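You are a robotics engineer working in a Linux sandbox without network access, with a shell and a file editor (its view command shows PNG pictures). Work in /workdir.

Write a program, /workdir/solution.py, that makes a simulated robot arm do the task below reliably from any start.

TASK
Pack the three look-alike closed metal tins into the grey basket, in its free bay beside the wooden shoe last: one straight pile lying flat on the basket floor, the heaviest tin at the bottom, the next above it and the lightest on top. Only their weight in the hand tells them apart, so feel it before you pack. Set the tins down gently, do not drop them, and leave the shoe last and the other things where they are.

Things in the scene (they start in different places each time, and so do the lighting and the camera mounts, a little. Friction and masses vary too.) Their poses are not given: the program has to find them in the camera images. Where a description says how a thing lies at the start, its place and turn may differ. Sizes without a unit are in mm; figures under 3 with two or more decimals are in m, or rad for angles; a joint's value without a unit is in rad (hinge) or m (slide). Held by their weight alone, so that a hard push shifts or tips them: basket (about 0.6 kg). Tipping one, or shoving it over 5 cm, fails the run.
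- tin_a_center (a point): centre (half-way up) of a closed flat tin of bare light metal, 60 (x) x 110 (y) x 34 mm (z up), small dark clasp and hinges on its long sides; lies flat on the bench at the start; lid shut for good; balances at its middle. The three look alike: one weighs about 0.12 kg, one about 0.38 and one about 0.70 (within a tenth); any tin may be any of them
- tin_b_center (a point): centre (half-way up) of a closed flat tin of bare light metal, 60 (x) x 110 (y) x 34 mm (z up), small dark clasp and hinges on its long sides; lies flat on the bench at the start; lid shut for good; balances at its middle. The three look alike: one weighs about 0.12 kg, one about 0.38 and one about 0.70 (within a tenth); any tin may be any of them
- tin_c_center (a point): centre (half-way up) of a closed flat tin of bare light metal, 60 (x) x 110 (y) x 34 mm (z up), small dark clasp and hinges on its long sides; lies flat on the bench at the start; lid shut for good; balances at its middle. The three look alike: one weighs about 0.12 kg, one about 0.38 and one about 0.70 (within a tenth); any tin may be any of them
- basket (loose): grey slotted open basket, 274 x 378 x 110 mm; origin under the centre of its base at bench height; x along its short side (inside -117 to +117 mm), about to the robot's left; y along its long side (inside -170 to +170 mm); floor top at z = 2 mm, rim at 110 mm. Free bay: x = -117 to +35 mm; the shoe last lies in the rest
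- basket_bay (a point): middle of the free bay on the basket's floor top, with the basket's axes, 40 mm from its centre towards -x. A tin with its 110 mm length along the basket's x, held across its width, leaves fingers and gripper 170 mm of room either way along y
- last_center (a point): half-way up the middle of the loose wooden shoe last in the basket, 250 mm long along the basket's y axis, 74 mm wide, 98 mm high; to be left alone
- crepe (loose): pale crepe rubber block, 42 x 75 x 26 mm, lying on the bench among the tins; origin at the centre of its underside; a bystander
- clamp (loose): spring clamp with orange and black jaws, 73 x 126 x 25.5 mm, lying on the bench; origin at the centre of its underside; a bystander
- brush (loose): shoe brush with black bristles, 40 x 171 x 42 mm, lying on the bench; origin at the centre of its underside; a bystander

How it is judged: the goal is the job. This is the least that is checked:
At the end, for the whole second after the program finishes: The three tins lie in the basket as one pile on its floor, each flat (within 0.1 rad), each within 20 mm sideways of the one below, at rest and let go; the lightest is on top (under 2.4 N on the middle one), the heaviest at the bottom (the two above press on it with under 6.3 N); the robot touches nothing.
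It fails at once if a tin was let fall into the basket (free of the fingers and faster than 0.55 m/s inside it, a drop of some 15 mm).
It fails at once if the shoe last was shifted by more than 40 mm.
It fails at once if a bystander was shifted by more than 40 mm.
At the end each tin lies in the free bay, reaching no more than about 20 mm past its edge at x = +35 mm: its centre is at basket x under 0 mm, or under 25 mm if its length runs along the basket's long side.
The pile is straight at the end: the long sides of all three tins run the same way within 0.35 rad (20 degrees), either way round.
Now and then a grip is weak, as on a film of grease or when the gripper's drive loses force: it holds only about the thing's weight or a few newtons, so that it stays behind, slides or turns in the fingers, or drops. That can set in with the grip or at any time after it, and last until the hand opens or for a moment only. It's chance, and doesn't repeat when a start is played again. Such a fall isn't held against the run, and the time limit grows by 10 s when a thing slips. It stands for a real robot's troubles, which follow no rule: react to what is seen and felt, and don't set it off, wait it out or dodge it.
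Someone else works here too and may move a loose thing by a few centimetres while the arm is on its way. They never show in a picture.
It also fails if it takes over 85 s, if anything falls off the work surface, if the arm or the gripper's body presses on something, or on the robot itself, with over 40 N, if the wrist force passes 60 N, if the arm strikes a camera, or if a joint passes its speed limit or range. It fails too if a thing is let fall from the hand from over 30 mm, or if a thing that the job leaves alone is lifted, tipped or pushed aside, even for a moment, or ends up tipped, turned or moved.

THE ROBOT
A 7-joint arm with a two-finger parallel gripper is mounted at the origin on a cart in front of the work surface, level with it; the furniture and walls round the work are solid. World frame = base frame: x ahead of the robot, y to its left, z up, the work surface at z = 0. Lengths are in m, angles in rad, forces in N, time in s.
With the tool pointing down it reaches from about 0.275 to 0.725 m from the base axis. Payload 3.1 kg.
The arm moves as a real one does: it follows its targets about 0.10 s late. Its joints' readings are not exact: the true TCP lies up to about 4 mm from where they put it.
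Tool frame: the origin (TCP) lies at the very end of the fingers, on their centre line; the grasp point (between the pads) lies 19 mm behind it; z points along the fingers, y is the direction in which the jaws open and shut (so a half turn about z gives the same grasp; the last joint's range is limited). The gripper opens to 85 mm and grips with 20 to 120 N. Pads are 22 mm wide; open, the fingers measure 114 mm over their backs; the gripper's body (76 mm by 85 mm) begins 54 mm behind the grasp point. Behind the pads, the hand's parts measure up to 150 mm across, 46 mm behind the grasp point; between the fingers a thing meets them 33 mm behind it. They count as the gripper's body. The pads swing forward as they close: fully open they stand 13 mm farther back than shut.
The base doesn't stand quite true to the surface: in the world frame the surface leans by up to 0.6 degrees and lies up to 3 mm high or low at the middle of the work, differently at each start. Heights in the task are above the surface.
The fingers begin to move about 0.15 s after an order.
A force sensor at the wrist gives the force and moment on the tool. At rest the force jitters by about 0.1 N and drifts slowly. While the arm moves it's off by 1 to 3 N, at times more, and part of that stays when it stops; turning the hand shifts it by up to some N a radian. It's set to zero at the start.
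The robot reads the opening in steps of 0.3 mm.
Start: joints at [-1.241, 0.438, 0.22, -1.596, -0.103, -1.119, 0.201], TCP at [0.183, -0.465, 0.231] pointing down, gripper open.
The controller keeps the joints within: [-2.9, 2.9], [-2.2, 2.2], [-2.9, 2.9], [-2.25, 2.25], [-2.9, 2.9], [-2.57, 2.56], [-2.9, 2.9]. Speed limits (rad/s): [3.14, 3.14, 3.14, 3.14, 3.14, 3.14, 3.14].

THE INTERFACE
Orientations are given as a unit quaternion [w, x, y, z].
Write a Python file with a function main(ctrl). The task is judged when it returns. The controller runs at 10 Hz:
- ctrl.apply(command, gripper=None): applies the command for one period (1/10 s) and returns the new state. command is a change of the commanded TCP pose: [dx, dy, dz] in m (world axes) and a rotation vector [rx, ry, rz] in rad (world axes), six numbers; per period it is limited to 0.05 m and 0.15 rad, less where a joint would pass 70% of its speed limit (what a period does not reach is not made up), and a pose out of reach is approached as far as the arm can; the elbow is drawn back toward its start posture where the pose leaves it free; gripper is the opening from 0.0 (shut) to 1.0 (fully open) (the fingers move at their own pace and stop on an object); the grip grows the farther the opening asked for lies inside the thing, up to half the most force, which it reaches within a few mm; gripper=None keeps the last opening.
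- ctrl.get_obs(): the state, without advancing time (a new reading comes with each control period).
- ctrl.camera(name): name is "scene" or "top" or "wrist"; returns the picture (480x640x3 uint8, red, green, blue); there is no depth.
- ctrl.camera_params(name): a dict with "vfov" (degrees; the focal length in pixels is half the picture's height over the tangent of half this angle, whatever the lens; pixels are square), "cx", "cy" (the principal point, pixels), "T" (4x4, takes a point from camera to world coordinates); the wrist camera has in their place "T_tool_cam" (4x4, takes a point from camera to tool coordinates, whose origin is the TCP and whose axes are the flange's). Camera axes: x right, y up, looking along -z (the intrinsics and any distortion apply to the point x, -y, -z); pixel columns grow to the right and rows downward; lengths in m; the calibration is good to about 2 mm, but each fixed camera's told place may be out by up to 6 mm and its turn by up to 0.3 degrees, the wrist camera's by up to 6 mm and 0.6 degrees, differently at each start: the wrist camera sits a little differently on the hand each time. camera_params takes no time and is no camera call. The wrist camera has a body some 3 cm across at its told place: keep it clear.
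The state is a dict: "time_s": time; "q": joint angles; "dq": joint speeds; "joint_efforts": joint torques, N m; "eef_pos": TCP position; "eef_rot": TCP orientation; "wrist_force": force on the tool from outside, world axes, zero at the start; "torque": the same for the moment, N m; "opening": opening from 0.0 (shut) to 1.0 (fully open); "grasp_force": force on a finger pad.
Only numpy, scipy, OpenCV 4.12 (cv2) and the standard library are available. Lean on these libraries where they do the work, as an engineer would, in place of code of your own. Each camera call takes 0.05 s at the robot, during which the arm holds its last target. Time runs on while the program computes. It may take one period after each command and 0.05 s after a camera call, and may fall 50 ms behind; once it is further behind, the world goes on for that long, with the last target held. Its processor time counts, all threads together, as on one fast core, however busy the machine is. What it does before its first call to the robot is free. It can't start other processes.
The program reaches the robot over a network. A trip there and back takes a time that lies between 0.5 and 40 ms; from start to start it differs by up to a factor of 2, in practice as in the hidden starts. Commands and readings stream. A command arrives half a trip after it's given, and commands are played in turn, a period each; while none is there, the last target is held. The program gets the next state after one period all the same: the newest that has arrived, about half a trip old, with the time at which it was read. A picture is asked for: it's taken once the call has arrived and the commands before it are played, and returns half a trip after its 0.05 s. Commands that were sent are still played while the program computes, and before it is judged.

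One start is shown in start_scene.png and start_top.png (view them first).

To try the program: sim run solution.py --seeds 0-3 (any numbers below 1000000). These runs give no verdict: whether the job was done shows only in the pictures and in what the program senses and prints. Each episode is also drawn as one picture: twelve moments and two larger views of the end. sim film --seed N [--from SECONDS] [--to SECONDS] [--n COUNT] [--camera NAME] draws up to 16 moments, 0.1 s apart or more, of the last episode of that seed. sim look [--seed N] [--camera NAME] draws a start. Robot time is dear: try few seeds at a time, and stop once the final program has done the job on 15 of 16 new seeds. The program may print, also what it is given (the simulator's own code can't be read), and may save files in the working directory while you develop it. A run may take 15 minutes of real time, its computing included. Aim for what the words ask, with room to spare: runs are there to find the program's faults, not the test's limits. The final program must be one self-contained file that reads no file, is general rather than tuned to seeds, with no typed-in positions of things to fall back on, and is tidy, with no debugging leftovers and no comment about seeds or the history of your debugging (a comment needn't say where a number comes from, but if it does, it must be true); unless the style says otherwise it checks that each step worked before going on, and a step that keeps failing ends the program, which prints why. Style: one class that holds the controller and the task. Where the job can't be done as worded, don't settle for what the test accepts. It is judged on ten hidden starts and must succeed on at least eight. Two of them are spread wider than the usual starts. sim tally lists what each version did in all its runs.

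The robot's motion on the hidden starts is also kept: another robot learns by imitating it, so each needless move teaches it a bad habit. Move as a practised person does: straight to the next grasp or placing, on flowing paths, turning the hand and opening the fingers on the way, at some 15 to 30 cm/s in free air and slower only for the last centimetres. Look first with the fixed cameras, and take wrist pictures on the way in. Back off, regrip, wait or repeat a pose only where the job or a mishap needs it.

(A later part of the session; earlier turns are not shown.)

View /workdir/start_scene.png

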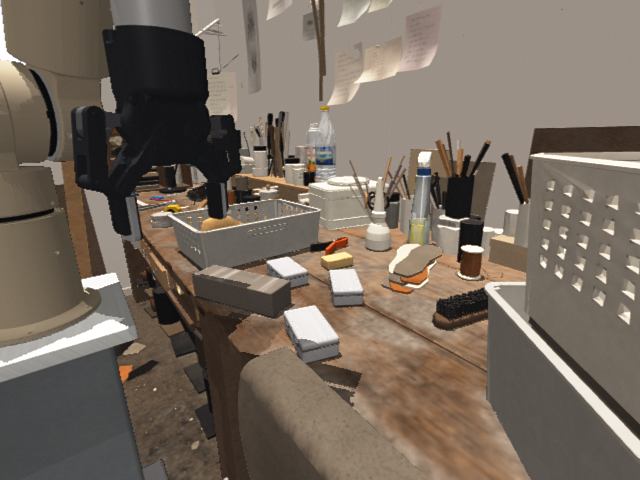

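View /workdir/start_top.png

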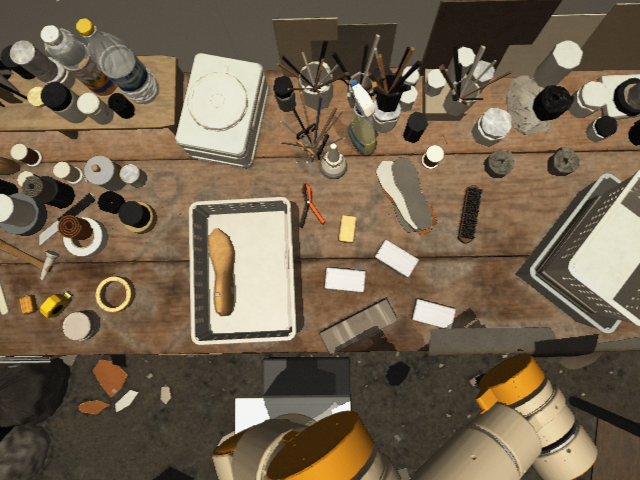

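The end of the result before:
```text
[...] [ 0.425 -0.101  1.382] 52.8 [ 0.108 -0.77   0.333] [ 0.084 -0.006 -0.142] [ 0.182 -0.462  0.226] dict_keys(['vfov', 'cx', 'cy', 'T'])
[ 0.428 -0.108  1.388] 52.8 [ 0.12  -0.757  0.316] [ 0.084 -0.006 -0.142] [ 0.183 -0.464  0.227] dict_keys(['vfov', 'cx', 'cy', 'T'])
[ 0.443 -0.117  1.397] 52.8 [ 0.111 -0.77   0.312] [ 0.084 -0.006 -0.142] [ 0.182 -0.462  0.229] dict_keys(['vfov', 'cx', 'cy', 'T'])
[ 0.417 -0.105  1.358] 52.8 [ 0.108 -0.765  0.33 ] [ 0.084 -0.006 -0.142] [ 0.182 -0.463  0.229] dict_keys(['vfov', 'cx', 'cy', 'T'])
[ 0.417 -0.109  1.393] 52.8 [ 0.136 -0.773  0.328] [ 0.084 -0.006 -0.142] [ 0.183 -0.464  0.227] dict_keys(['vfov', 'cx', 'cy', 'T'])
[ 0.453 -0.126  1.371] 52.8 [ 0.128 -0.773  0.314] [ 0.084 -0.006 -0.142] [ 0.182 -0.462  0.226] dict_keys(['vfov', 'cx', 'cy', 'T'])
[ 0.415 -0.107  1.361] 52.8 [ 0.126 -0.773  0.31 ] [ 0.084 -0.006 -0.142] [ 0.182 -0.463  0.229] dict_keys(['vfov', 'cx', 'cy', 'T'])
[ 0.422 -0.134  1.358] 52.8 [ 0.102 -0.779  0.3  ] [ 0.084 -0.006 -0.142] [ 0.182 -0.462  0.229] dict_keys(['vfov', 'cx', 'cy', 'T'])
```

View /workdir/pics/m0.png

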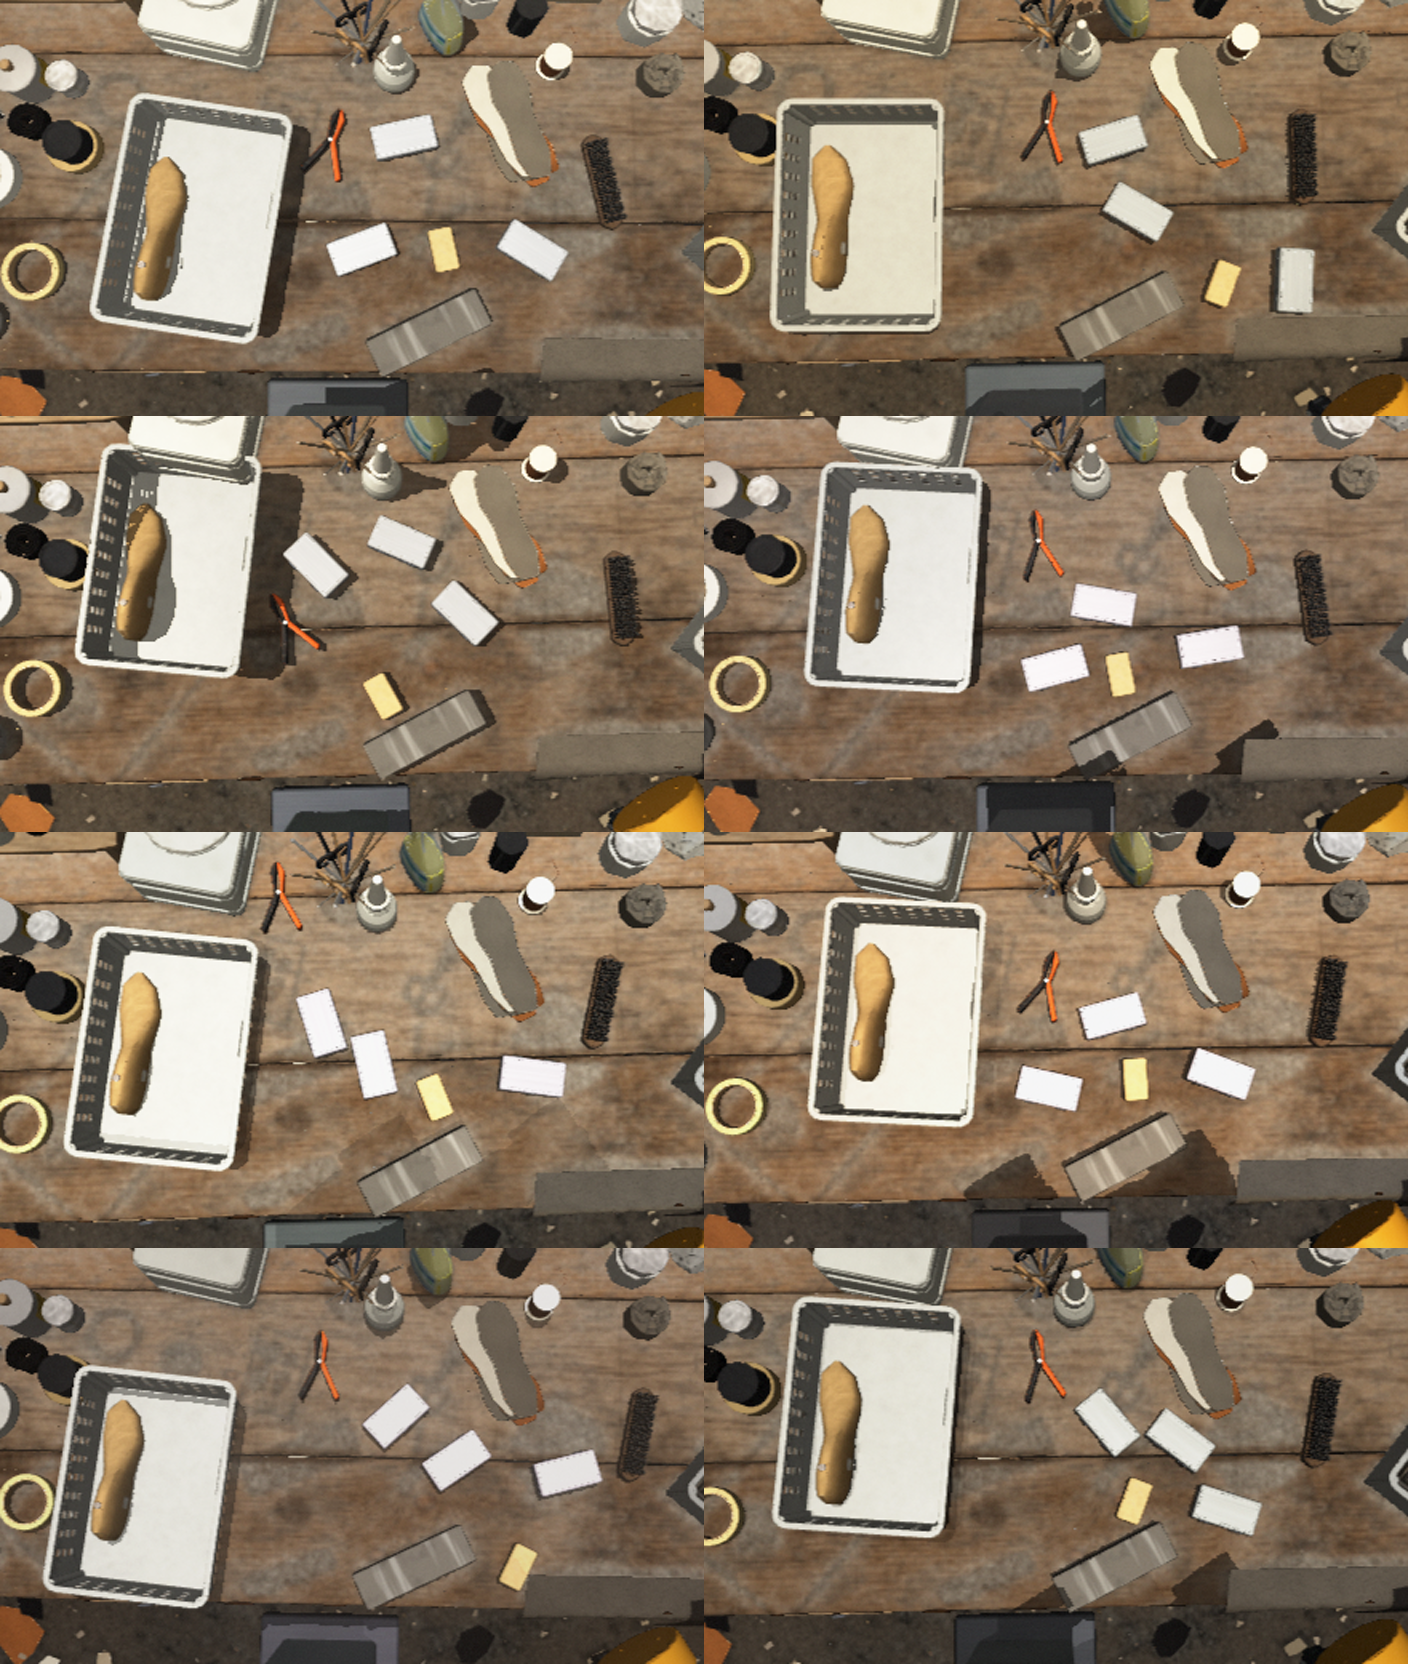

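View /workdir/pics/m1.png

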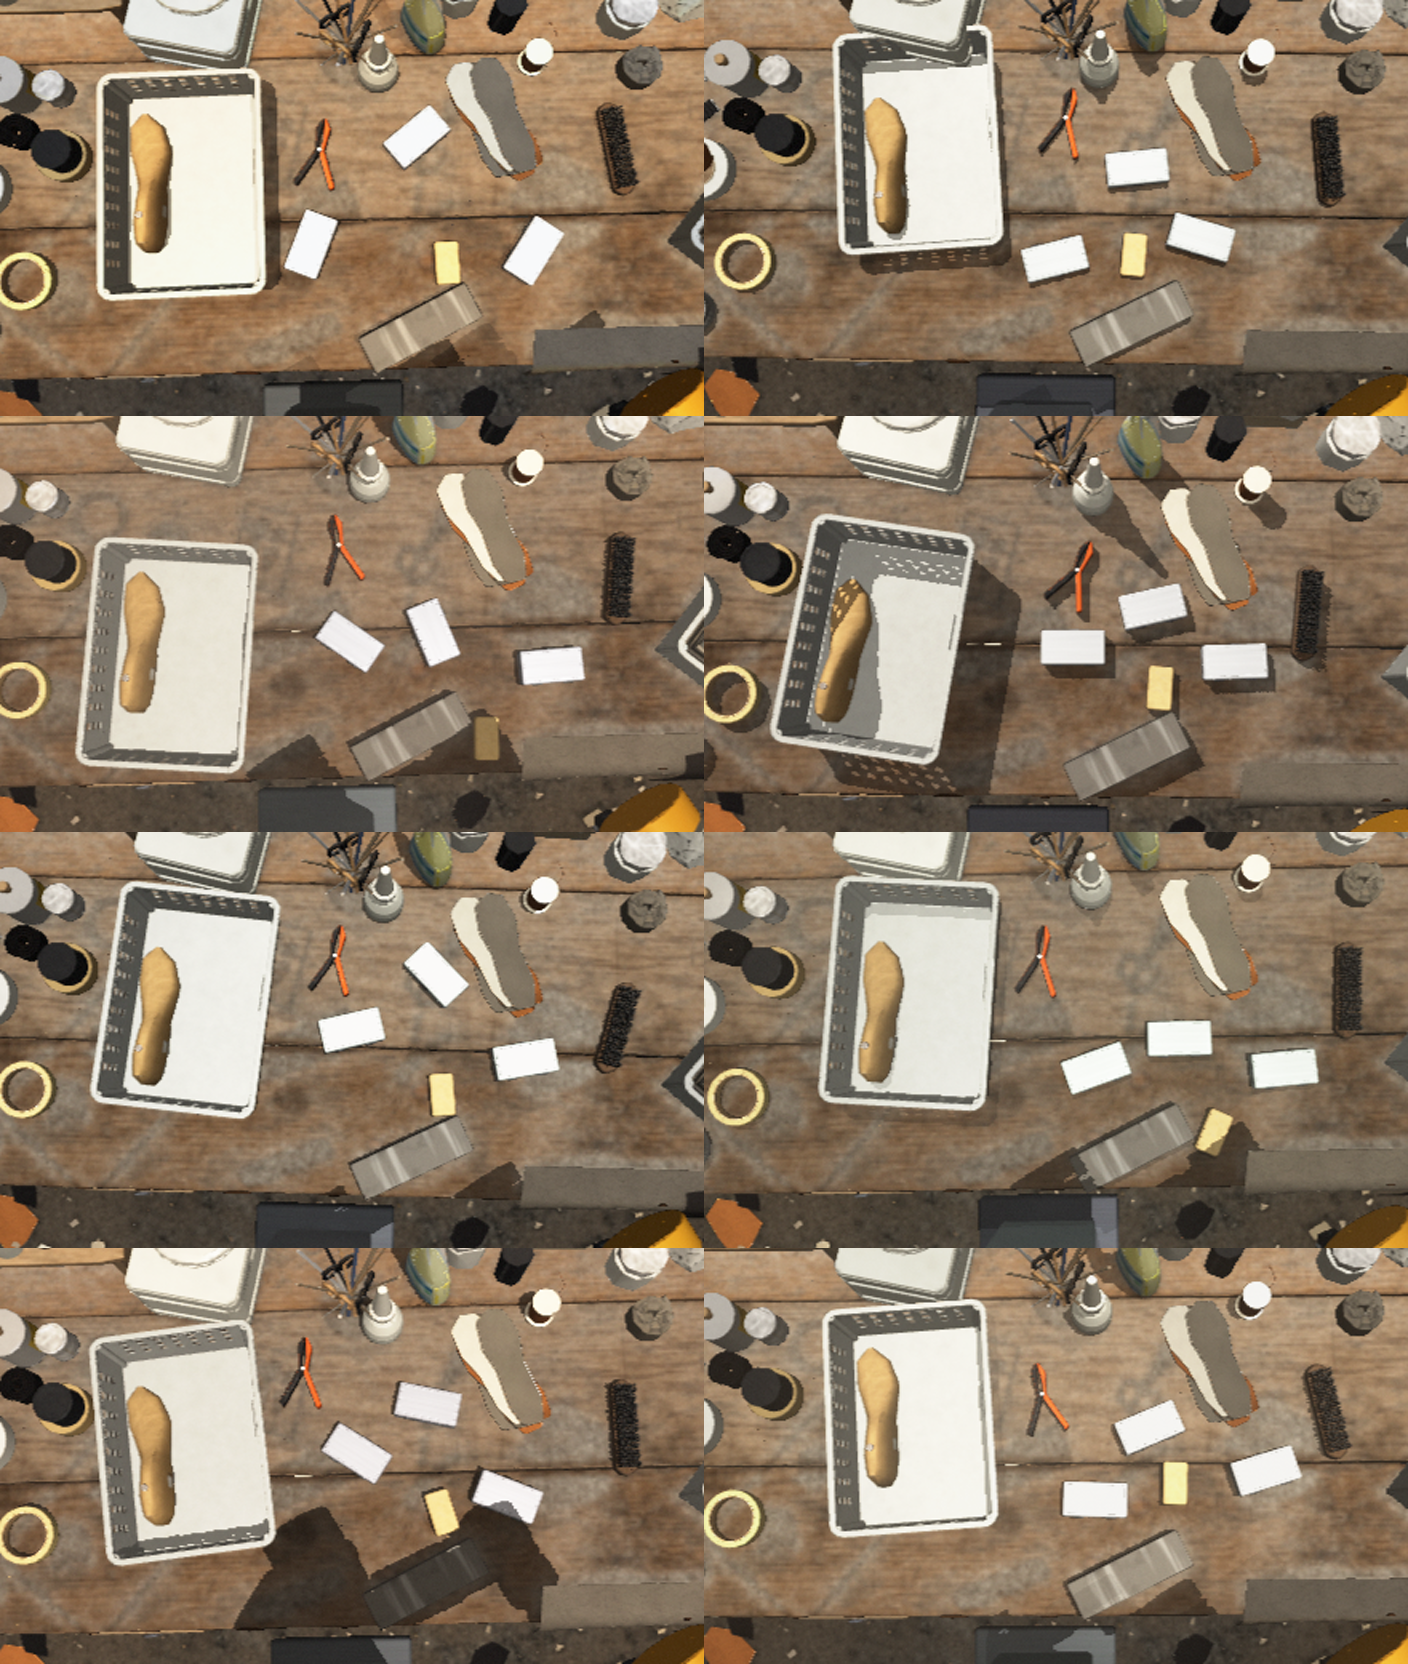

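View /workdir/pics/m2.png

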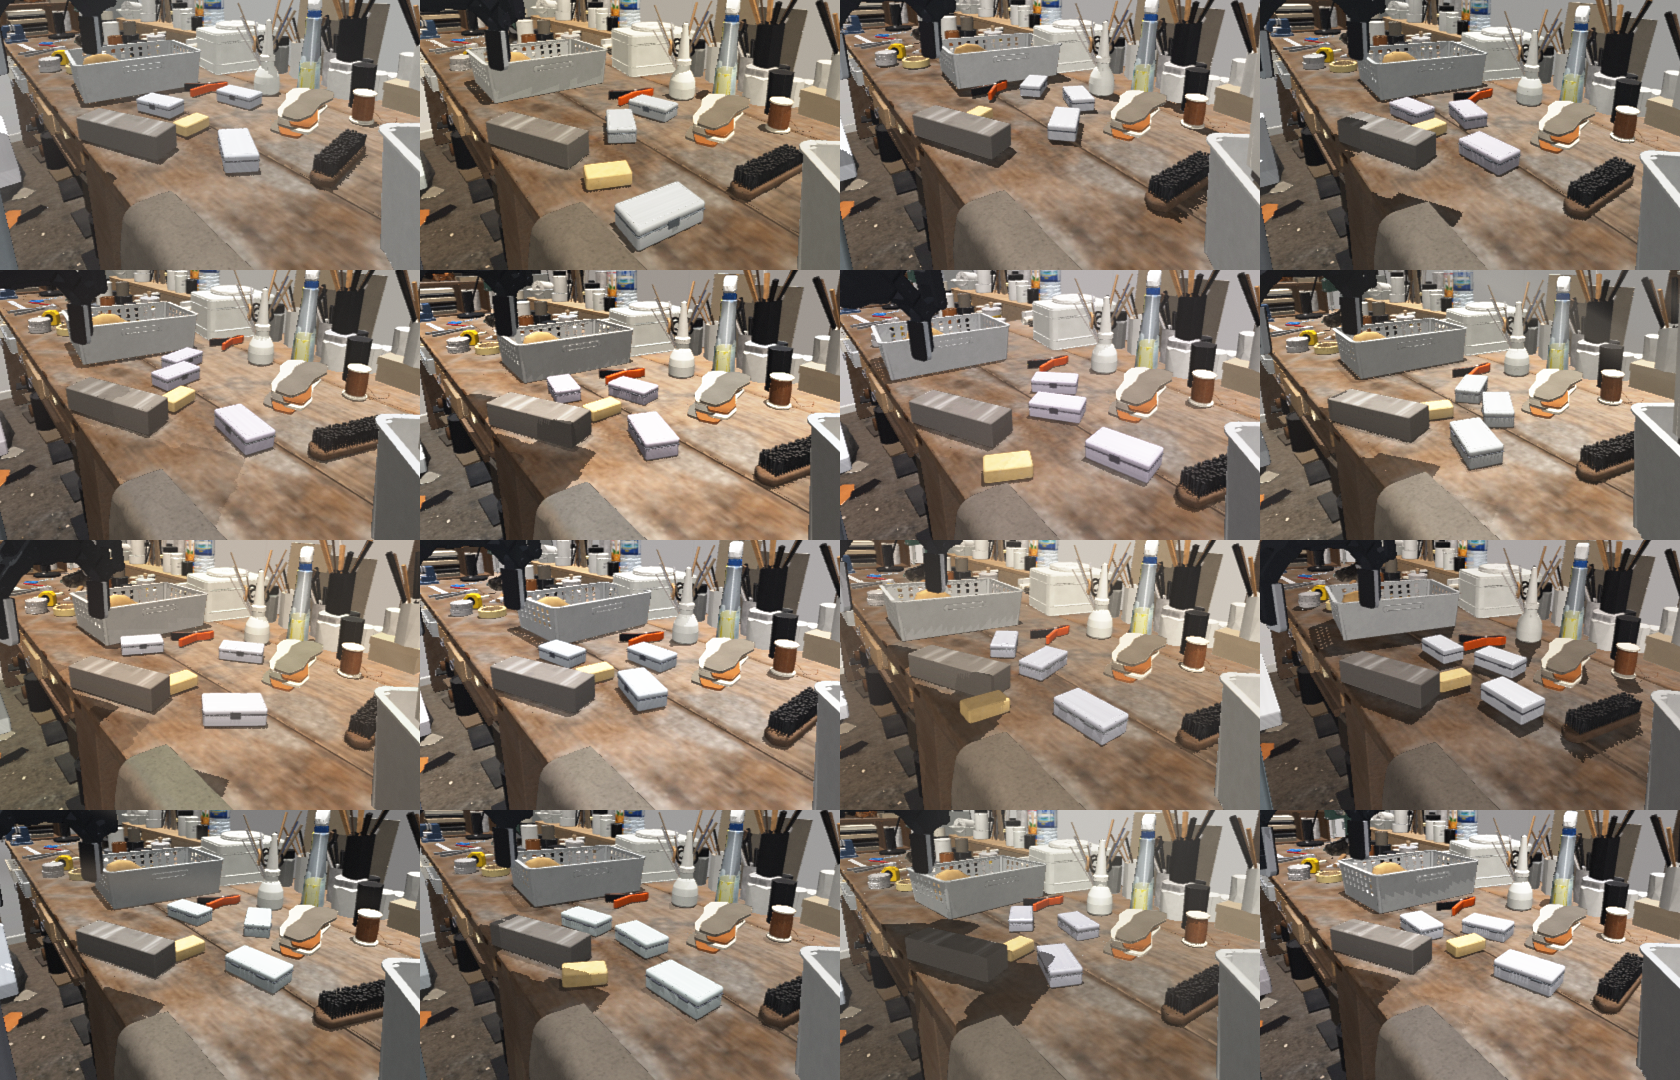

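```bash
cd /workdir; cat > t1.py <<'E'
import pickle,cv2,numpy as np
D=[pickle.load(open(f'data/start{i}.pkl','rb')) for i in range(16)]
out=[]
for i in (14,8,1,2,10,7):
    im=D[i]['top'][120:380,90:530].astype(np.float32)+4
    c=np.clip((im[...,2]/im[...,0]-0.5)/0.6,0,1)*255
    out.append(cv2.resize(c,None,fx=1.8,fy=1.8,interpolation=cv2.INTER_NEAREST))
cv2.imwrite('pics/a.png',np.vstack([np.hstack(out[i:i+2]) for i in (0,2,4)]))
cv2.imwrite('pics/b.png',cv2.resize(D[8]['top'][150:320,140:340,::-1],None,fx=6,fy=6,interpolation=cv2.INTER_NEAREST))
E
python3 t1.py
```

View /workdir/pics/a.png

View /workdir/pics/b.png

```text
[ WARN:0@0.041] global loadsave.cpp:1063 imwrite_ Unsupported depth image for selected encoder is fallbacked to CV_8U.
```

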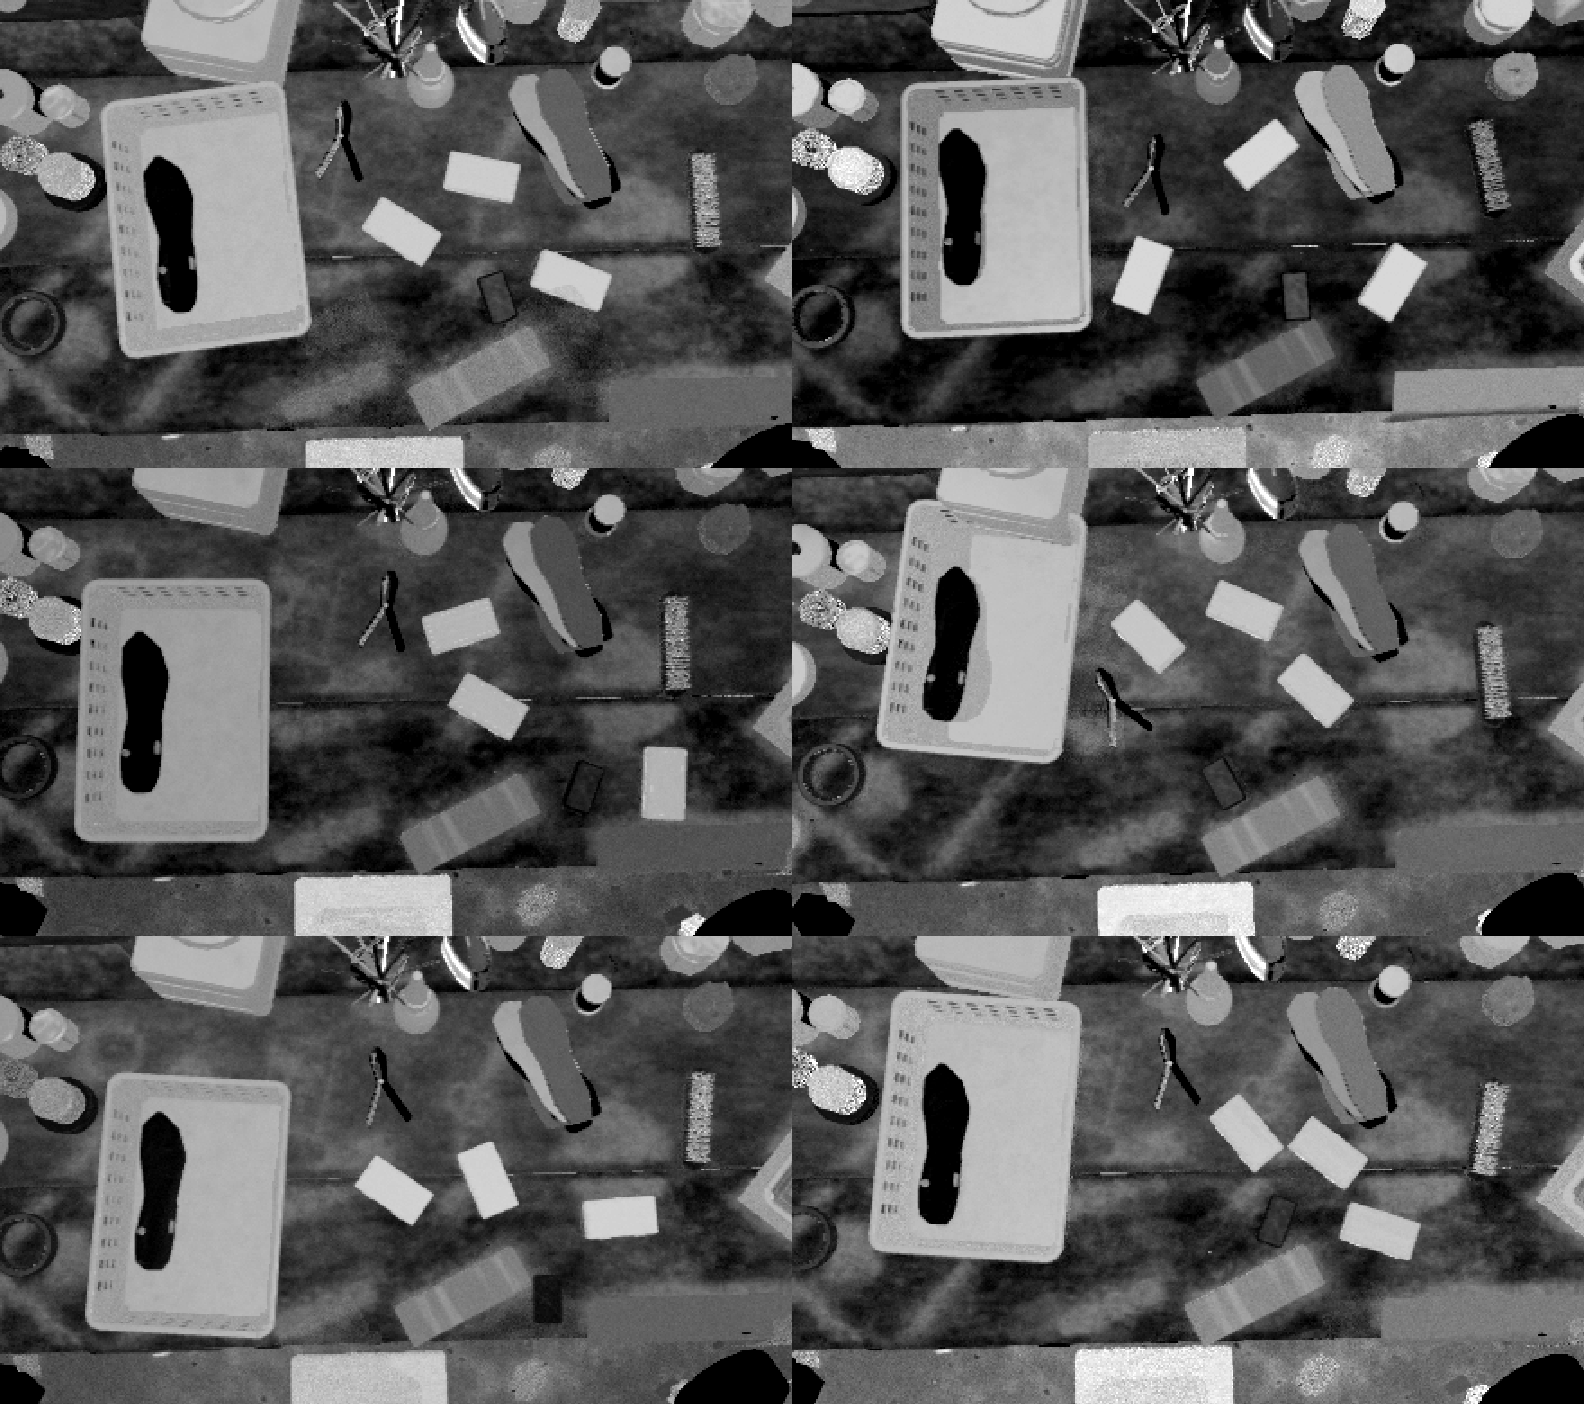

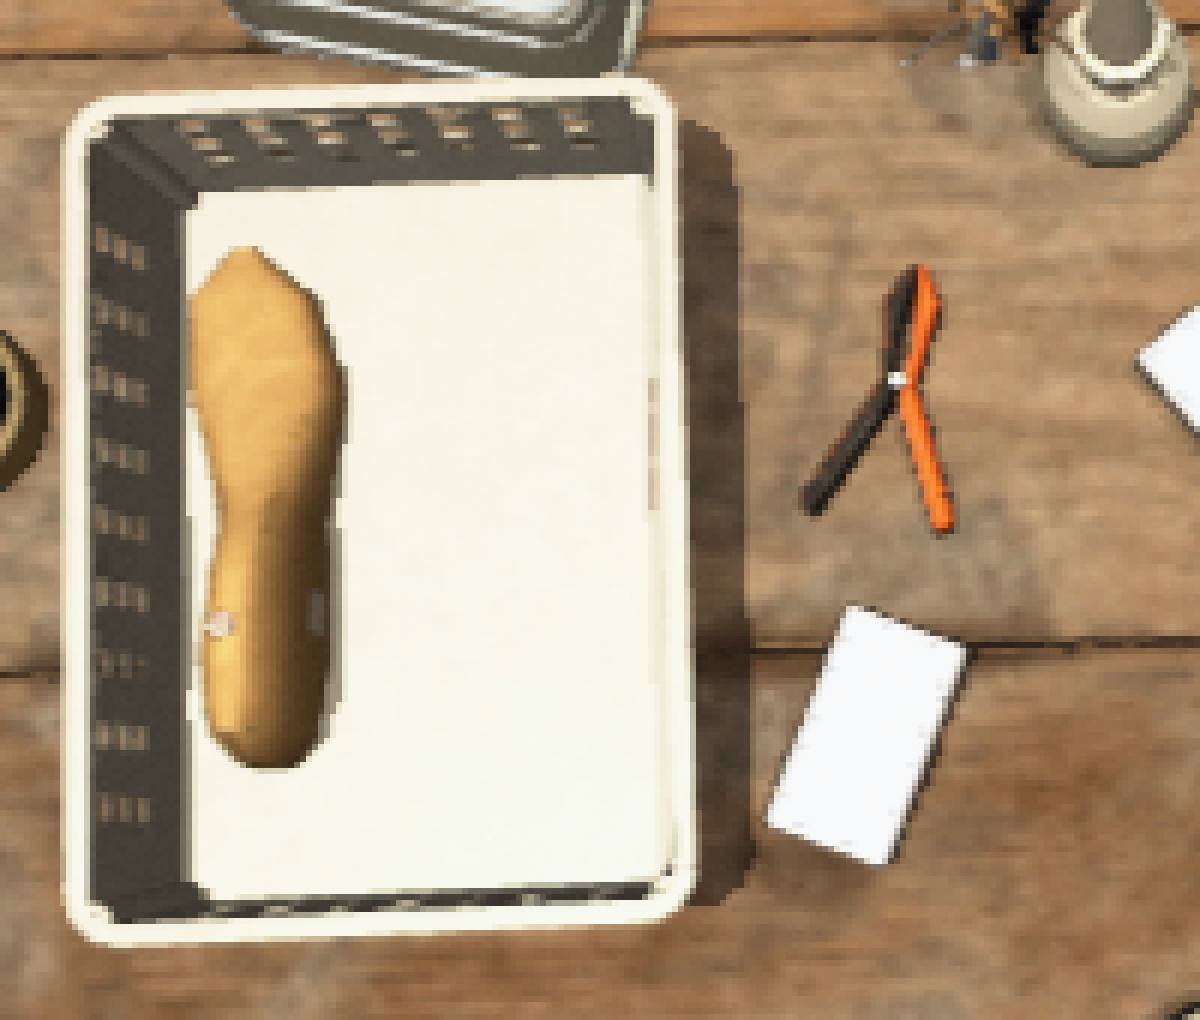

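```bash
cd /workdir; cat > vis.py <<'E'
import cv2
import numpy as np
from scipy.optimize import least_squares
from scipy.spatial.transform import Rotation

TIN = np.array([0.110, 0.060, 0.034])
RIM = np.array([0.274, 0.378])
RIM_Z = 0.110

def axes(yaw):
    c, s = np.cos(yaw), np.sin(yaw)
    return np.array([[c, -s], [s, c]])

def wrap(angle, period=2*np.pi):
    return (angle + period / 2) % period - period / 2

def corners(pose, size, z):
    xy = np.array([[1, 1], [-1, 1], [-1, -1], [1, -1]]) * np.asarray(size[:2]) / 2
    return np.c_[xy @ axes(pose[2]).T + pose[:2], np.full(4, z)]

class View:
    def __init__(self, image, params, world_from_cam):
        self.image = image
        f = image.shape[0] / 2 / np.tan(np.radians(params["vfov"]) / 2)
        K = np.array([[f, 0, params["cx"]], [0, f, params["cy"]], [0, 0, 1]])
        self.P = K @ np.diag([1., -1, -1]) @ np.linalg.inv(world_from_cam)[:3]
        self.eye = world_from_cam[:3, 3]
        rgb = image.astype(np.float32) + 4
        self.blue = rgb[..., 2] / rgb[..., 0]
        self.grey = cv2.cvtColor(rgb, cv2.COLOR_RGB2GRAY)
    def project(self, pts):
        h = pts @ self.P[:, :3].T + self.P[:, 3]
        return h[..., :2] / h[..., 2:]
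    def plan(self, field, z, lo, hi, cell):
        grid = np.array([[cell, 0, lo[0]], [0, cell, lo[1]], [0, 0, z], [0, 0, 1]])
        size = tuple(np.ceil((np.asarray(hi) - lo) / cell).astype(int))
        return cv2.warpPerspective(field, self.P @ grid, size, flags=cv2.INTER_LINEAR | cv2.WARP_INVERSE_MAP)

def rect_kernel(size, yaw, cell, band):
    n = int((np.hypot(*size[:2]) / 2 + band) / cell) + 1
    g = np.stack(np.meshgrid(*[np.arange(-n, n + 1) * cell] * 2), -1) @ axes(yaw)
    d = (np.abs(g) - np.asarray(size[:2]) / 2).max(-1)
    return d

def search(plan, lo, cell, size, yaws, inner, outer):
    best = np.full(plan.shape, -np.inf, np.float32); arg = np.zeros(plan.shape)
    for yaw in yaws:
        d = rect_kernel(size, yaw, cell, outer)
        a, b = (d < 0) & (d > -inner), (d > 0) & (d < outer)
        s = cv2.filter2D(plan, -1, (a / a.sum() - b / b.sum()).astype(np.float32))
        arg[s > best] = yaw
        best = np.maximum(best, s)
    while True:
        r, c = np.unravel_index(best.argmax(), best.shape)
        yield np.array([lo[0] + c * cell, lo[1] + r * cell, arg[r, c]]), float(best[r, c])
        cv2.circle(best, (int(c), int(r)), int(0.9 * min(size[:2]) / cell), -1, -1)

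def fit(view, field, model, guess, reaches, floor, silhouette=True):
    pose = np.array(guess, float)
    for reach in reaches:
        uv = view.project(model(pose))
        hull = cv2.convexHull(uv.astype(np.float32), returnPoints=False).ravel()
        i, j = hull, np.roll(hull, -1)
        length = np.linalg.norm(uv[j] - uv[i], axis=1)
        keep = length > 0.2 * length.max()
        t = np.linspace(0.12, 0.88, 14)
        i, j, t = np.repeat(i[keep], len(t)), np.repeat(j[keep], len(t)), np.tile(t, keep.sum())[:, None]
        along = uv[j] - uv[i]
        normal = along[:, ::-1] * [1, -1] / np.linalg.norm(along, axis=1)[:, None]
        start = uv[i] + t * along
        steps = np.arange(-reach - 1, reach + 1.1, 0.5)
        line = (start[:, None] + steps[:, None] * normal[:, None]).astype(np.float32)
        prof = cv2.remap(field, line, None, cv2.INTER_LINEAR, borderValue=np.nan)
        fall = np.nan_to_num(prof[:, :-4] - prof[:, 4:])
        fall = cv2.blur(fall,(3,1))
        k = fall.argmax(1)
        ok = fall.max(1) > floor
        edge = start + steps[2:-2][k, None] * normal
        def miss(p):
            uv = view.project(model(p))
            return ((uv[i] + t * (uv[j] - uv[i]) - edge) * normal).sum(1)
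        if ok.sum() < 8: return pose, 0.0
        pose = least_squares(lambda p: miss(p)[ok], pose, loss="cauchy", f_scale=1.0, x_scale="jac", max_nfev=12).x
    return pose, float(np.mean(ok & (np.abs(miss(pose)) < 1.5)))

def tin_box(p, base=0.0):
    return np.vstack([corners(p, TIN, base), corners(p, TIN, base + TIN[2])])
E
cat > t2.py <<'E'
import pickle,time
from vis import *
cv2.setNumThreads(1)
out=[]
for n in range(16):
    d=pickle.load(open(f'data/start{n}.pkl','rb'))
    t0=time.time()
    v=View(d['top'],d['top_p'],d['top_p']['T'])
    lo,hi=np.array([0.1,-0.3]),np.array([0.9,0.7])
    b,s=next(search(v.plan(np.clip(v.blue,.6,.95),RIM_Z,lo,hi,.006),lo,.006,RIM,np.pi/2+np.arange(-.6,.61,.06),.02,.02))
    b2,q=fit(v,v.blue,lambda p:corners(p,RIM,RIM_Z),b,(5,2),.08)
    b3,q3=fit(v,v.blue,lambda p:corners(p,p[3:],RIM_Z),np.r_[b2,RIM],(3,2),.08)
    t1=time.time()
    white=np.median(v.plan(v.blue,0,b2[:2]-[.08,.08],b2[:2]+[.08,0],.004))
    print(n,'basket',b2.round(3),round(s,2),round(q,2),b3[3:].round(4),'white %.2f'%white)
    lo,hi=np.array([0.2,-0.65]),np.array([0.8,0.3])
    g=search(v.plan(np.clip((v.blue/white-.8)/.25,0,1),TIN[2],lo,hi,.004),lo,.004,TIN,np.arange(18)*np.pi/18,.03,.012)
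    im=d['top'].copy()
    for k in range(5):
        p,s=next(g); p2,q=fit(v,v.blue,tin_box,p,(4,2),.08)
        rel=(p2[:2]-b2[:2])@axes(b2[2])
        print('    ',p2.round(3),'%.2f %.2f'%(s,q),'gap to rim %.3f'%(-rel[0]-RIM[0]/2), 'yawrel %.2f'%wrap(p2[2]-b2[2],np.pi))
    print('  t',t1-t0,time.time()-t1)
E
python3 t2.py
```

```text
0 basket [0.537 0.205 1.422] 0.2 1.0 [0.2768 0.3805] white 0.96
     [ 0.486 -0.071  1.933] 0.82 1.00 gap to rim 0.143 yawrel 0.51
     [ 0.684 -0.144  1.793] 0.78 1.00 gap to rim 0.186 yawrel 0.37
     [ 0.487 -0.366  1.019] 0.77 1.00 gap to rim 0.435 yawrel -0.40
     [0.24  0.034 1.571] 0.50 0.25 gap to rim 0.076 yawrel 0.15
     [ 0.24  -0.094  1.571] 0.46 0.25 gap to rim 0.202 yawrel 0.15
  t 0.051799774169921875 0.0569765567779541
1 basket [0.518 0.249 1.552] 0.18 0.96 [0.2745 0.3786] white 0.87
     [ 0.517 -0.211  1.026] 0.90 0.98 gap to rim 0.322 yawrel -0.53
     [ 0.643 -0.171  1.856] 0.86 1.00 gap to rim 0.280 yawrel 0.30
     [ 0.394 -0.479 -0.078] 0.79 1.00 gap to rim 0.593 yawrel 1.51
     [ 0.204  0.058 -0.003] 0.50 0.50 gap to rim 0.059 yawrel -1.56
     [ 0.214 -0.118  0.01 ] 0.49 0.45 gap to rim 0.235 yawrel -1.54
  t 0.04606461524963379 0.05780982971191406
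2 basket [0.654 0.237 1.446] 0.17 0.73 [0.2779 0.3808] white 0.95
     [ 0.651 -0.001  0.747] 0.74 1.00 gap to rim 0.100 yawrel -0.70
     [ 0.556 -0.264  0.775] 0.72 1.00 gap to rim 0.372 yawrel -0.67
     [ 0.687 -0.156  1.133] 0.71 1.00 gap to rim 0.249 yawrel -0.31
     [0.236 0.03  1.571] 0.50 0.23 gap to rim 0.121 yawrel 0.12
     [ 0.236 -0.102  1.571] 0.49 0.23 gap to rim 0.251 yawrel 0.12
  t 0.04993844032287598 0.05533599853515625
3 basket [0.615 0.2   1.511] 0.2 0.84 [0.2746 0.378 ] white 0.97
     [ 0.571 -0.149  1.379] 0.79 1.00 gap to rim 0.214 yawrel -0.13
     [ 0.461 -0.063  1.819] 0.77 1.00 gap to rim 0.135 yawrel 0.31
     [ 0.494 -0.334  1.728] 0.74 1.00 gap to rim 0.404 yawrel 0.22
     [0.231 0.018 1.57 ] 0.49 0.52 gap to rim 0.068 yawrel 0.06
     [ 0.212 -0.134  0.   ] 0.48 0.25 gap to rim 0.221 yawrel -1.51
  t 0.04592418670654297 0.055037498474121094
4 basket [0.557 0.232 1.438] 0.22 1.0 [0.2738 0.3779] white 0.97
     [ 0.52  -0.11   0.188] 0.83 1.00 gap to rim 0.207 yawrel -1.25
     [ 0.491 -0.384  1.409] 0.81 1.00 gap to rim 0.481 yawrel -0.03
     [ 0.595 -0.022  0.275] 0.77 1.00 gap to rim 0.109 yawrel -1.16
     [ 0.211 -0.122 -0.026] 0.46 0.48 gap to rim 0.259 yawrel -1.46
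     [0.213 0.054 0.01 ] 0.46 0.70 gap to rim 0.085 yawrel -1.43
  t 0.04545474052429199 0.0539095401763916
5 basket [0.596 0.193 1.504] 0.21 0.96 [0.2739 0.3772] white 0.94
     [ 0.482 -0.356  1.189] 0.88 1.00 gap to rim 0.418 yawrel -0.32
     [ 0.462 -0.054  1.334] 0.88 1.00 gap to rim 0.117 yawrel -0.17
     [ 0.589 -0.168  1.819] 0.87 1.00 gap to rim 0.223 yawrel 0.32
     [ 0.197 -0.125  0.009] 0.42 0.50 gap to rim 0.206 yawrel -1.50
     [ 0.197  0.052 -0.   ] 0.36 0.41 gap to rim 0.030 yawrel -1.50
  t 0.04477214813232422 0.05597710609436035
6 basket [0.472 0.269 1.478] 0.18 0.96 [0.2787 0.3804] white 0.96
     [ 0.608 -0.152  2.33 ] 0.75 1.00 gap to rim 0.270 yawrel 0.85
     [ 0.532 -0.261  2.189] 0.75 1.00 gap to rim 0.386 yawrel 0.71
     [ 0.514 -0.457  1.839] 0.70 1.00 gap to rim 0.583 yawrel 0.36
     [ 0.2   -0.135  0.01 ] 0.53 0.48 gap to rim 0.291 yawrel -1.47
     [ 0.2    0.043 -0.016] 0.51 0.46 gap to rim 0.113 yawrel -1.49
  t 0.04714226722717285 0.0552215576171875
7 basket [0.103 1.724 1.584] 0.27 0.23 [0.274 0.378] white 0.00
     [ 0.2   -0.65   0.349] 0.00 0.00 gap to rim 2.238 yawrel -1.24
     [ 0.256 -0.65   0.349] 0.00 0.00 gap to rim 2.239 yawrel -1.24
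     [ 0.308 -0.657  0.273] 0.00 0.00 gap to rim 2.247 yawrel -1.31
     [ 0.368 -0.65   0.349] 0.00 0.00 gap to rim 2.241 yawrel -1.24
     [ 0.424 -0.65   0.349] 0.00 0.00 gap to rim 2.241 yawrel -1.24
  t 0.045584678649902344 0.039611101150512695
8 basket [0.595 0.207 1.587] 0.2 0.98 [0.2741 0.3778] white 0.94
     [ 4.900e-01 -1.000e-03  2.761e+00] 0.90 1.00 gap to rim 0.069 yawrel 1.17
     [ 0.677 -0.193  2.241] 0.89 1.00 gap to rim 0.264 yawrel 0.65
     [ 0.469 -0.391  2.543] 0.86 1.00 gap to rim 0.458 yawrel 0.96
     [0.46  0.106 0.   ] 0.37 0.20 gap to rim -0.039 yawrel 1.55
     [ 76.236 -44.115   1.759] 0.33 0.00 gap to rim 45.400 yawrel 0.17
  t 0.04708504676818848 0.05548501014709473
9 basket [0.657 0.183 1.649] 0.19 0.8 [0.2737 0.3766] white 0.96
     [ 0.499 -0.304  1.291] 0.80 1.00 gap to rim 0.337 yawrel -0.36
     [ 0.459 -0.049  1.829] 0.79 1.00 gap to rim 0.079 yawrel 0.18
     [ 0.622 -0.192  1.675] 0.79 1.00 gap to rim 0.235 yawrel 0.03
     [ 0.232 -0.102  1.571] 0.50 0.27 gap to rim 0.114 yawrel -0.08
     [0.228 0.027 1.565] 0.47 0.50 gap to rim -0.014 yawrel -0.08
  t 0.044919490814208984 0.05526399612426758
10 basket [0.495 0.22  1.486] 0.18 1.0 [0.2755 0.3789] white 0.92
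     [ 0.523 -0.228  0.363] 0.89 1.00 gap to rim 0.306 yawrel -1.12
     [ 0.51  -0.079  0.936] 0.86 1.00 gap to rim 0.160 yawrel -0.55
     [ 0.457 -0.435  1.629] 0.83 1.00 gap to rim 0.518 yawrel 0.14
     [ 0.208 -0.122  0.   ] 0.49 0.25 gap to rim 0.228 yawrel -1.49
     [0.208 0.054 0.   ] 0.44 0.25 gap to rim 0.052 yawrel -1.49
  t 0.046050310134887695 0.05528593063354492
11 basket [0.526 0.227 1.429] 0.21 1.0 [0.274  0.3776] white 0.94
     [ 0.518 -0.094  1.578] 0.90 1.00 gap to rim 0.182 yawrel 0.15
     [ 0.59  -0.232  1.803] 0.86 1.00 gap to rim 0.308 yawrel 0.37
     [ 0.495 -0.372  1.614] 0.83 1.00 gap to rim 0.461 yawrel 0.19
     [ 0.2   -0.126  0.   ] 0.68 0.25 gap to rim 0.259 yawrel -1.43
     [0.2  0.05 0.  ] 0.65 0.25 gap to rim 0.085 yawrel -1.43
  t 0.043254852294921875 0.05413222312927246
12 basket [0.601 0.205 1.484] 0.19 0.91 [0.2744 0.3785] white 0.97
     [ 0.563 -0.07   1.823] 0.76 1.00 gap to rim 0.140 yawrel 0.34
     [ 0.518 -0.379  1.758] 0.75 1.00 gap to rim 0.452 yawrel 0.27
     [ 0.667 -0.219  0.77 ] 0.75 1.00 gap to rim 0.279 yawrel -0.71
     [ 0.201 -0.123  0.019] 0.52 0.52 gap to rim 0.224 yawrel -1.46
     [0.232 0.03  1.571] 0.50 0.27 gap to rim 0.069 yawrel 0.09
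  t 0.0461881160736084 0.053313493728637695
13 basket [0.614 0.179 1.498] 0.18 0.82 [0.2763 0.3788] white 0.96
     [ 0.533 -0.271  1.574] 0.87 1.00 gap to rim 0.318 yawrel 0.08
     [ 0.484 -0.126  1.895] 0.85 1.00 gap to rim 0.176 yawrel 0.40
     [ 0.477 -0.45   1.643] 0.73 1.00 gap to rim 0.501 yawrel 0.14
     [ 0.216 -0.13   0.   ] 0.48 0.27 gap to rim 0.200 yawrel -1.50
     [0.216 0.05  0.   ] 0.45 0.25 gap to rim 0.021 yawrel -1.50
  t 0.04604363441467285 0.05232119560241699
14 basket [0.584 0.216 1.683] 0.2 0.95 [0.274 0.378] white 0.93
     [ 0.565 -0.067  0.986] 0.87 1.00 gap to rim 0.143 yawrel -0.70
     [ 0.484 -0.325  1.168] 0.86 1.00 gap to rim 0.390 yawrel -0.52
     [ 0.649 -0.193  1.34 ] 0.85 1.00 gap to rim 0.277 yawrel -0.34
     [ 0.197 -0.124 -0.   ] 0.61 0.50 gap to rim 0.158 yawrel 1.46
     [0.197 0.05  0.015] 0.60 0.48 gap to rim -0.015 yawrel 1.47
  t 0.044744014739990234 0.05608224868774414
15 basket [0.604 0.179 1.64 ] 0.19 0.98 [0.2747 0.3779] white 0.96
     [ 0.468 -0.125  1.541] 0.82 1.00 gap to rim 0.157 yawrel -0.10
     [ 0.593 -0.22   1.956] 0.80 1.00 gap to rim 0.260 yawrel 0.32
     [ 0.516 -0.418  1.863] 0.76 1.00 gap to rim 0.453 yawrel 0.22
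     [ 0.197 -0.127  0.008] 0.57 0.50 gap to rim 0.140 yawrel 1.51
     [0.2   0.046 0.   ] 0.46 0.39 gap to rim -0.032 yawrel 1.50
  t 0.04449462890625 0.053934335708618164
/workdir/t2.py:17: RuntimeWarning: divide by zero encountered in divide
  g=search(v.plan(np.clip((v.blue/white-.8)/.25,0,1),TIN[2],lo,hi,.004),lo,.004,TIN,np.arange(18)*np.pi/18,.03,.012)
```

```bash
cd /workdir; cat > exp_body.py <<'E'
import pickle
cv2.setNumThreads(1)
def ease(u):
    u=np.clip(u,0,1); return u*u*(3-2*u)
class X:
    def __init__(s,c):
        s.c=c; s.log=[]; s.pics=[]; s.o=c.get_obs(); s.tag=''
        R=Rotation.from_quat(s.o['eef_rot'],scalar_first=True).as_matrix()
        s.cmd=np.r_[0.183,-0.465,0.231,np.arctan2(R[1,0],R[0,0])]; s.g=1.0
    def step(s,t):
        d=t-s.cmd; s.o=s.c.apply([*d[:3],0,0,d[3]],s.g); s.cmd=t.copy()
        s.log.append(dict(s.o,cmd=t.copy(),g=s.g,tag=s.tag))
    def pic(s,n):
        a=s.c.get_obs(); im=s.c.camera(n); b=s.c.get_obs()
        s.pics.append(dict(n=n,im=im,p=s.c.camera_params(n),a=a,b=b,tag=s.tag,i=len(s.log)))
        return im
    def go(s,t,v=.2,pics=()):
        t=np.array(t,float); a=s.cmd.copy(); n=int(max(np.linalg.norm((t-a)[:3])/v,abs(t[3]-a[3])/.7,.4)*10)+1
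        for i in range(1,n+1):
            s.step(a+(t-a)*ease(i/n))
            if any(int(p*n)==i for p in pics): s.pic('wrist')
    def wait(s,n):
        for _ in range(n): s.step(s.cmd)
def main(ctrl):
    x=X(ctrl)
    try: run(x)
    finally: pickle.dump((x.log,x.pics),open('data/exp_%d.pkl'%(int(x.pics[0]['im'].astype(np.int64).sum())%10000),'wb')); print(int(x.pics[0]['im'].astype(np.int64).sum())%10000)
def run(x):
    c=x.c; p=c.camera_params('top'); v=View(x.pic('top'),p,p['T']); x.pic('wrist')
    lo,hi=np.array([0.25,-0.3]),np.array([0.9,0.7])
    b,s=next(search(v.plan(np.clip(v.blue,.6,.95),RIM_Z,lo,hi,.006),lo,.006,RIM,np.pi/2+np.arange(-.6,.61,.06),.02,.02))
    b,q=fit(v,v.blue,lambda p:corners(p,RIM,RIM_Z),b,(5,2),.08)
    lo,hi=np.array([0.28,-0.65]),np.array([0.8,0.3])
    g=search(v.plan(np.clip((v.blue/.95-.8)/.25,0,1),TIN[2],lo,hi,.004),lo,.004,TIN,np.arange(18)*np.pi/18,.03,.012)
    tins=sorted([fit(v,v.blue,tin_box,next(g)[0],(4,2),.08)[0] for k in range(3)],key=lambda t:t[1])
    bay=b[:2]+axes(b[2])@[-.04,0]; print(b,tins)
    for k,t in enumerate(tins):
        yaw=-np.pi/2+wrap(t[2]+np.pi/2,np.pi)
        x.tag='go'; x.go([*t[:2],.16,yaw],pics=(.6,.8)); x.wait(4); im=x.pic('wrist')
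        wp=c.camera_params('wrist'); T=np.eye(4); T[:3,:3]=Rotation.from_quat(x.o['eef_rot'],scalar_first=True).as_matrix(); T[:3,3]=x.o['eef_pos']
        w=View(im,wp,T@wp['T_tool_cam']); t2,q=fit(w,w.blue,tin_box,t,(25,8,3),.08); print('wrist',t2-t,q)
        if q>.6: t=t2
        yaw=-np.pi/2+wrap(t[2]+np.pi/2,np.pi)
        x.tag='down'; x.go([*t[:2],.006,yaw],.1,pics=(.3,.6)); x.tag='tare'; x.wait(6); x.pic('wrist')
        x.tag='close'; x.g=.55; x.wait(10); x.pic('wrist')
        x.tag='lift'; x.go(x.cmd+[0,0,.015,0],.03); x.tag='weigh'; x.wait(8); x.pic('wrist'); x.pic('top')
        x.tag='up'; x.go([*t[:2],.15,yaw],.15); x.tag='carry'; x.go([*bay,.15,b[2]-np.pi],pics=(.5,.8)); x.wait(4); x.pic('wrist'); x.pic('top')
        x.tag='lower'; x.go([*bay,.02+.034*k,b[2]-np.pi],.1,pics=(.5,)); x.pic('wrist'); f0=x.o['wrist_force'][2]
        x.tag='touch'
        for i in range(20):
            x.step(x.cmd-[0,0,.0015,0])
            if x.o['wrist_force'][2]>4: break
        x.tag='rest'; x.wait(4); x.tag='open'; x.g=1.0; x.wait(7); x.pic('wrist')
        x.tag='out'; x.go([*bay,.16,x.cmd[3]],.15,pics=(.6,)); x.pic('wrist')
E
cat vis.py exp_body.py > exp.py; sim run exp.py --seeds 0-1
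```

```text
seed 0: ran (46.43 s, 0.2 s of it while the program computed)
  peaks (forces smoothed over 0.04 s; joint_speed as a share of its limit): {'wrist_N': 40.75, 'joint_speed': 0.41}
  printed:
    [0.5373142 0.204646  1.4218294] [array([ 0.48651174, -0.36594442,  1.01875625]), array([ 0.68387224, -0.14386015,  1.79323214]), array([ 0.48639113, -0.07071999,  1.93317751])]
    wrist [0.00266161 0.00602795 0.00801929] 0.9821428571428571
    wrist [-0.00396875  0.0081796   0.01515025] 0.9464285714285714
    wrist [-0.00357826  0.00671265  0.01321151] 0.9285714285714286
    2032
seed 1: ran (50.02 s, 0.14 s of it while the program computed)
  peaks (forces smoothed over 0.04 s; joint_speed as a share of its limit): {'wrist_N': 46.19, 'joint_speed': 0.37}
  printed:
    [0.51778432 0.24855738 1.55237905] [array([ 0.39354039, -0.47904604, -0.07638027]), array([ 0.51654466, -0.21082875,  1.02554161]), array([ 0.6425894 , -0.17093388,  1.85595138])]
    wrist [ 0.00420502 -0.002256    0.00041472] 0.6964285714285714
    wrist [-0.41407937  0.24633501 -0.0697636 ] 0.0
    wrist [-1.09352423e+02 -3.26809095e+01  5.36839905e-03] 0.0
    6349
seed 0 drawn, picture: /workdir/pics/film_18_0.png
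seed 1 drawn, picture: /workdir/pics/film_18_1.png
2 run
```

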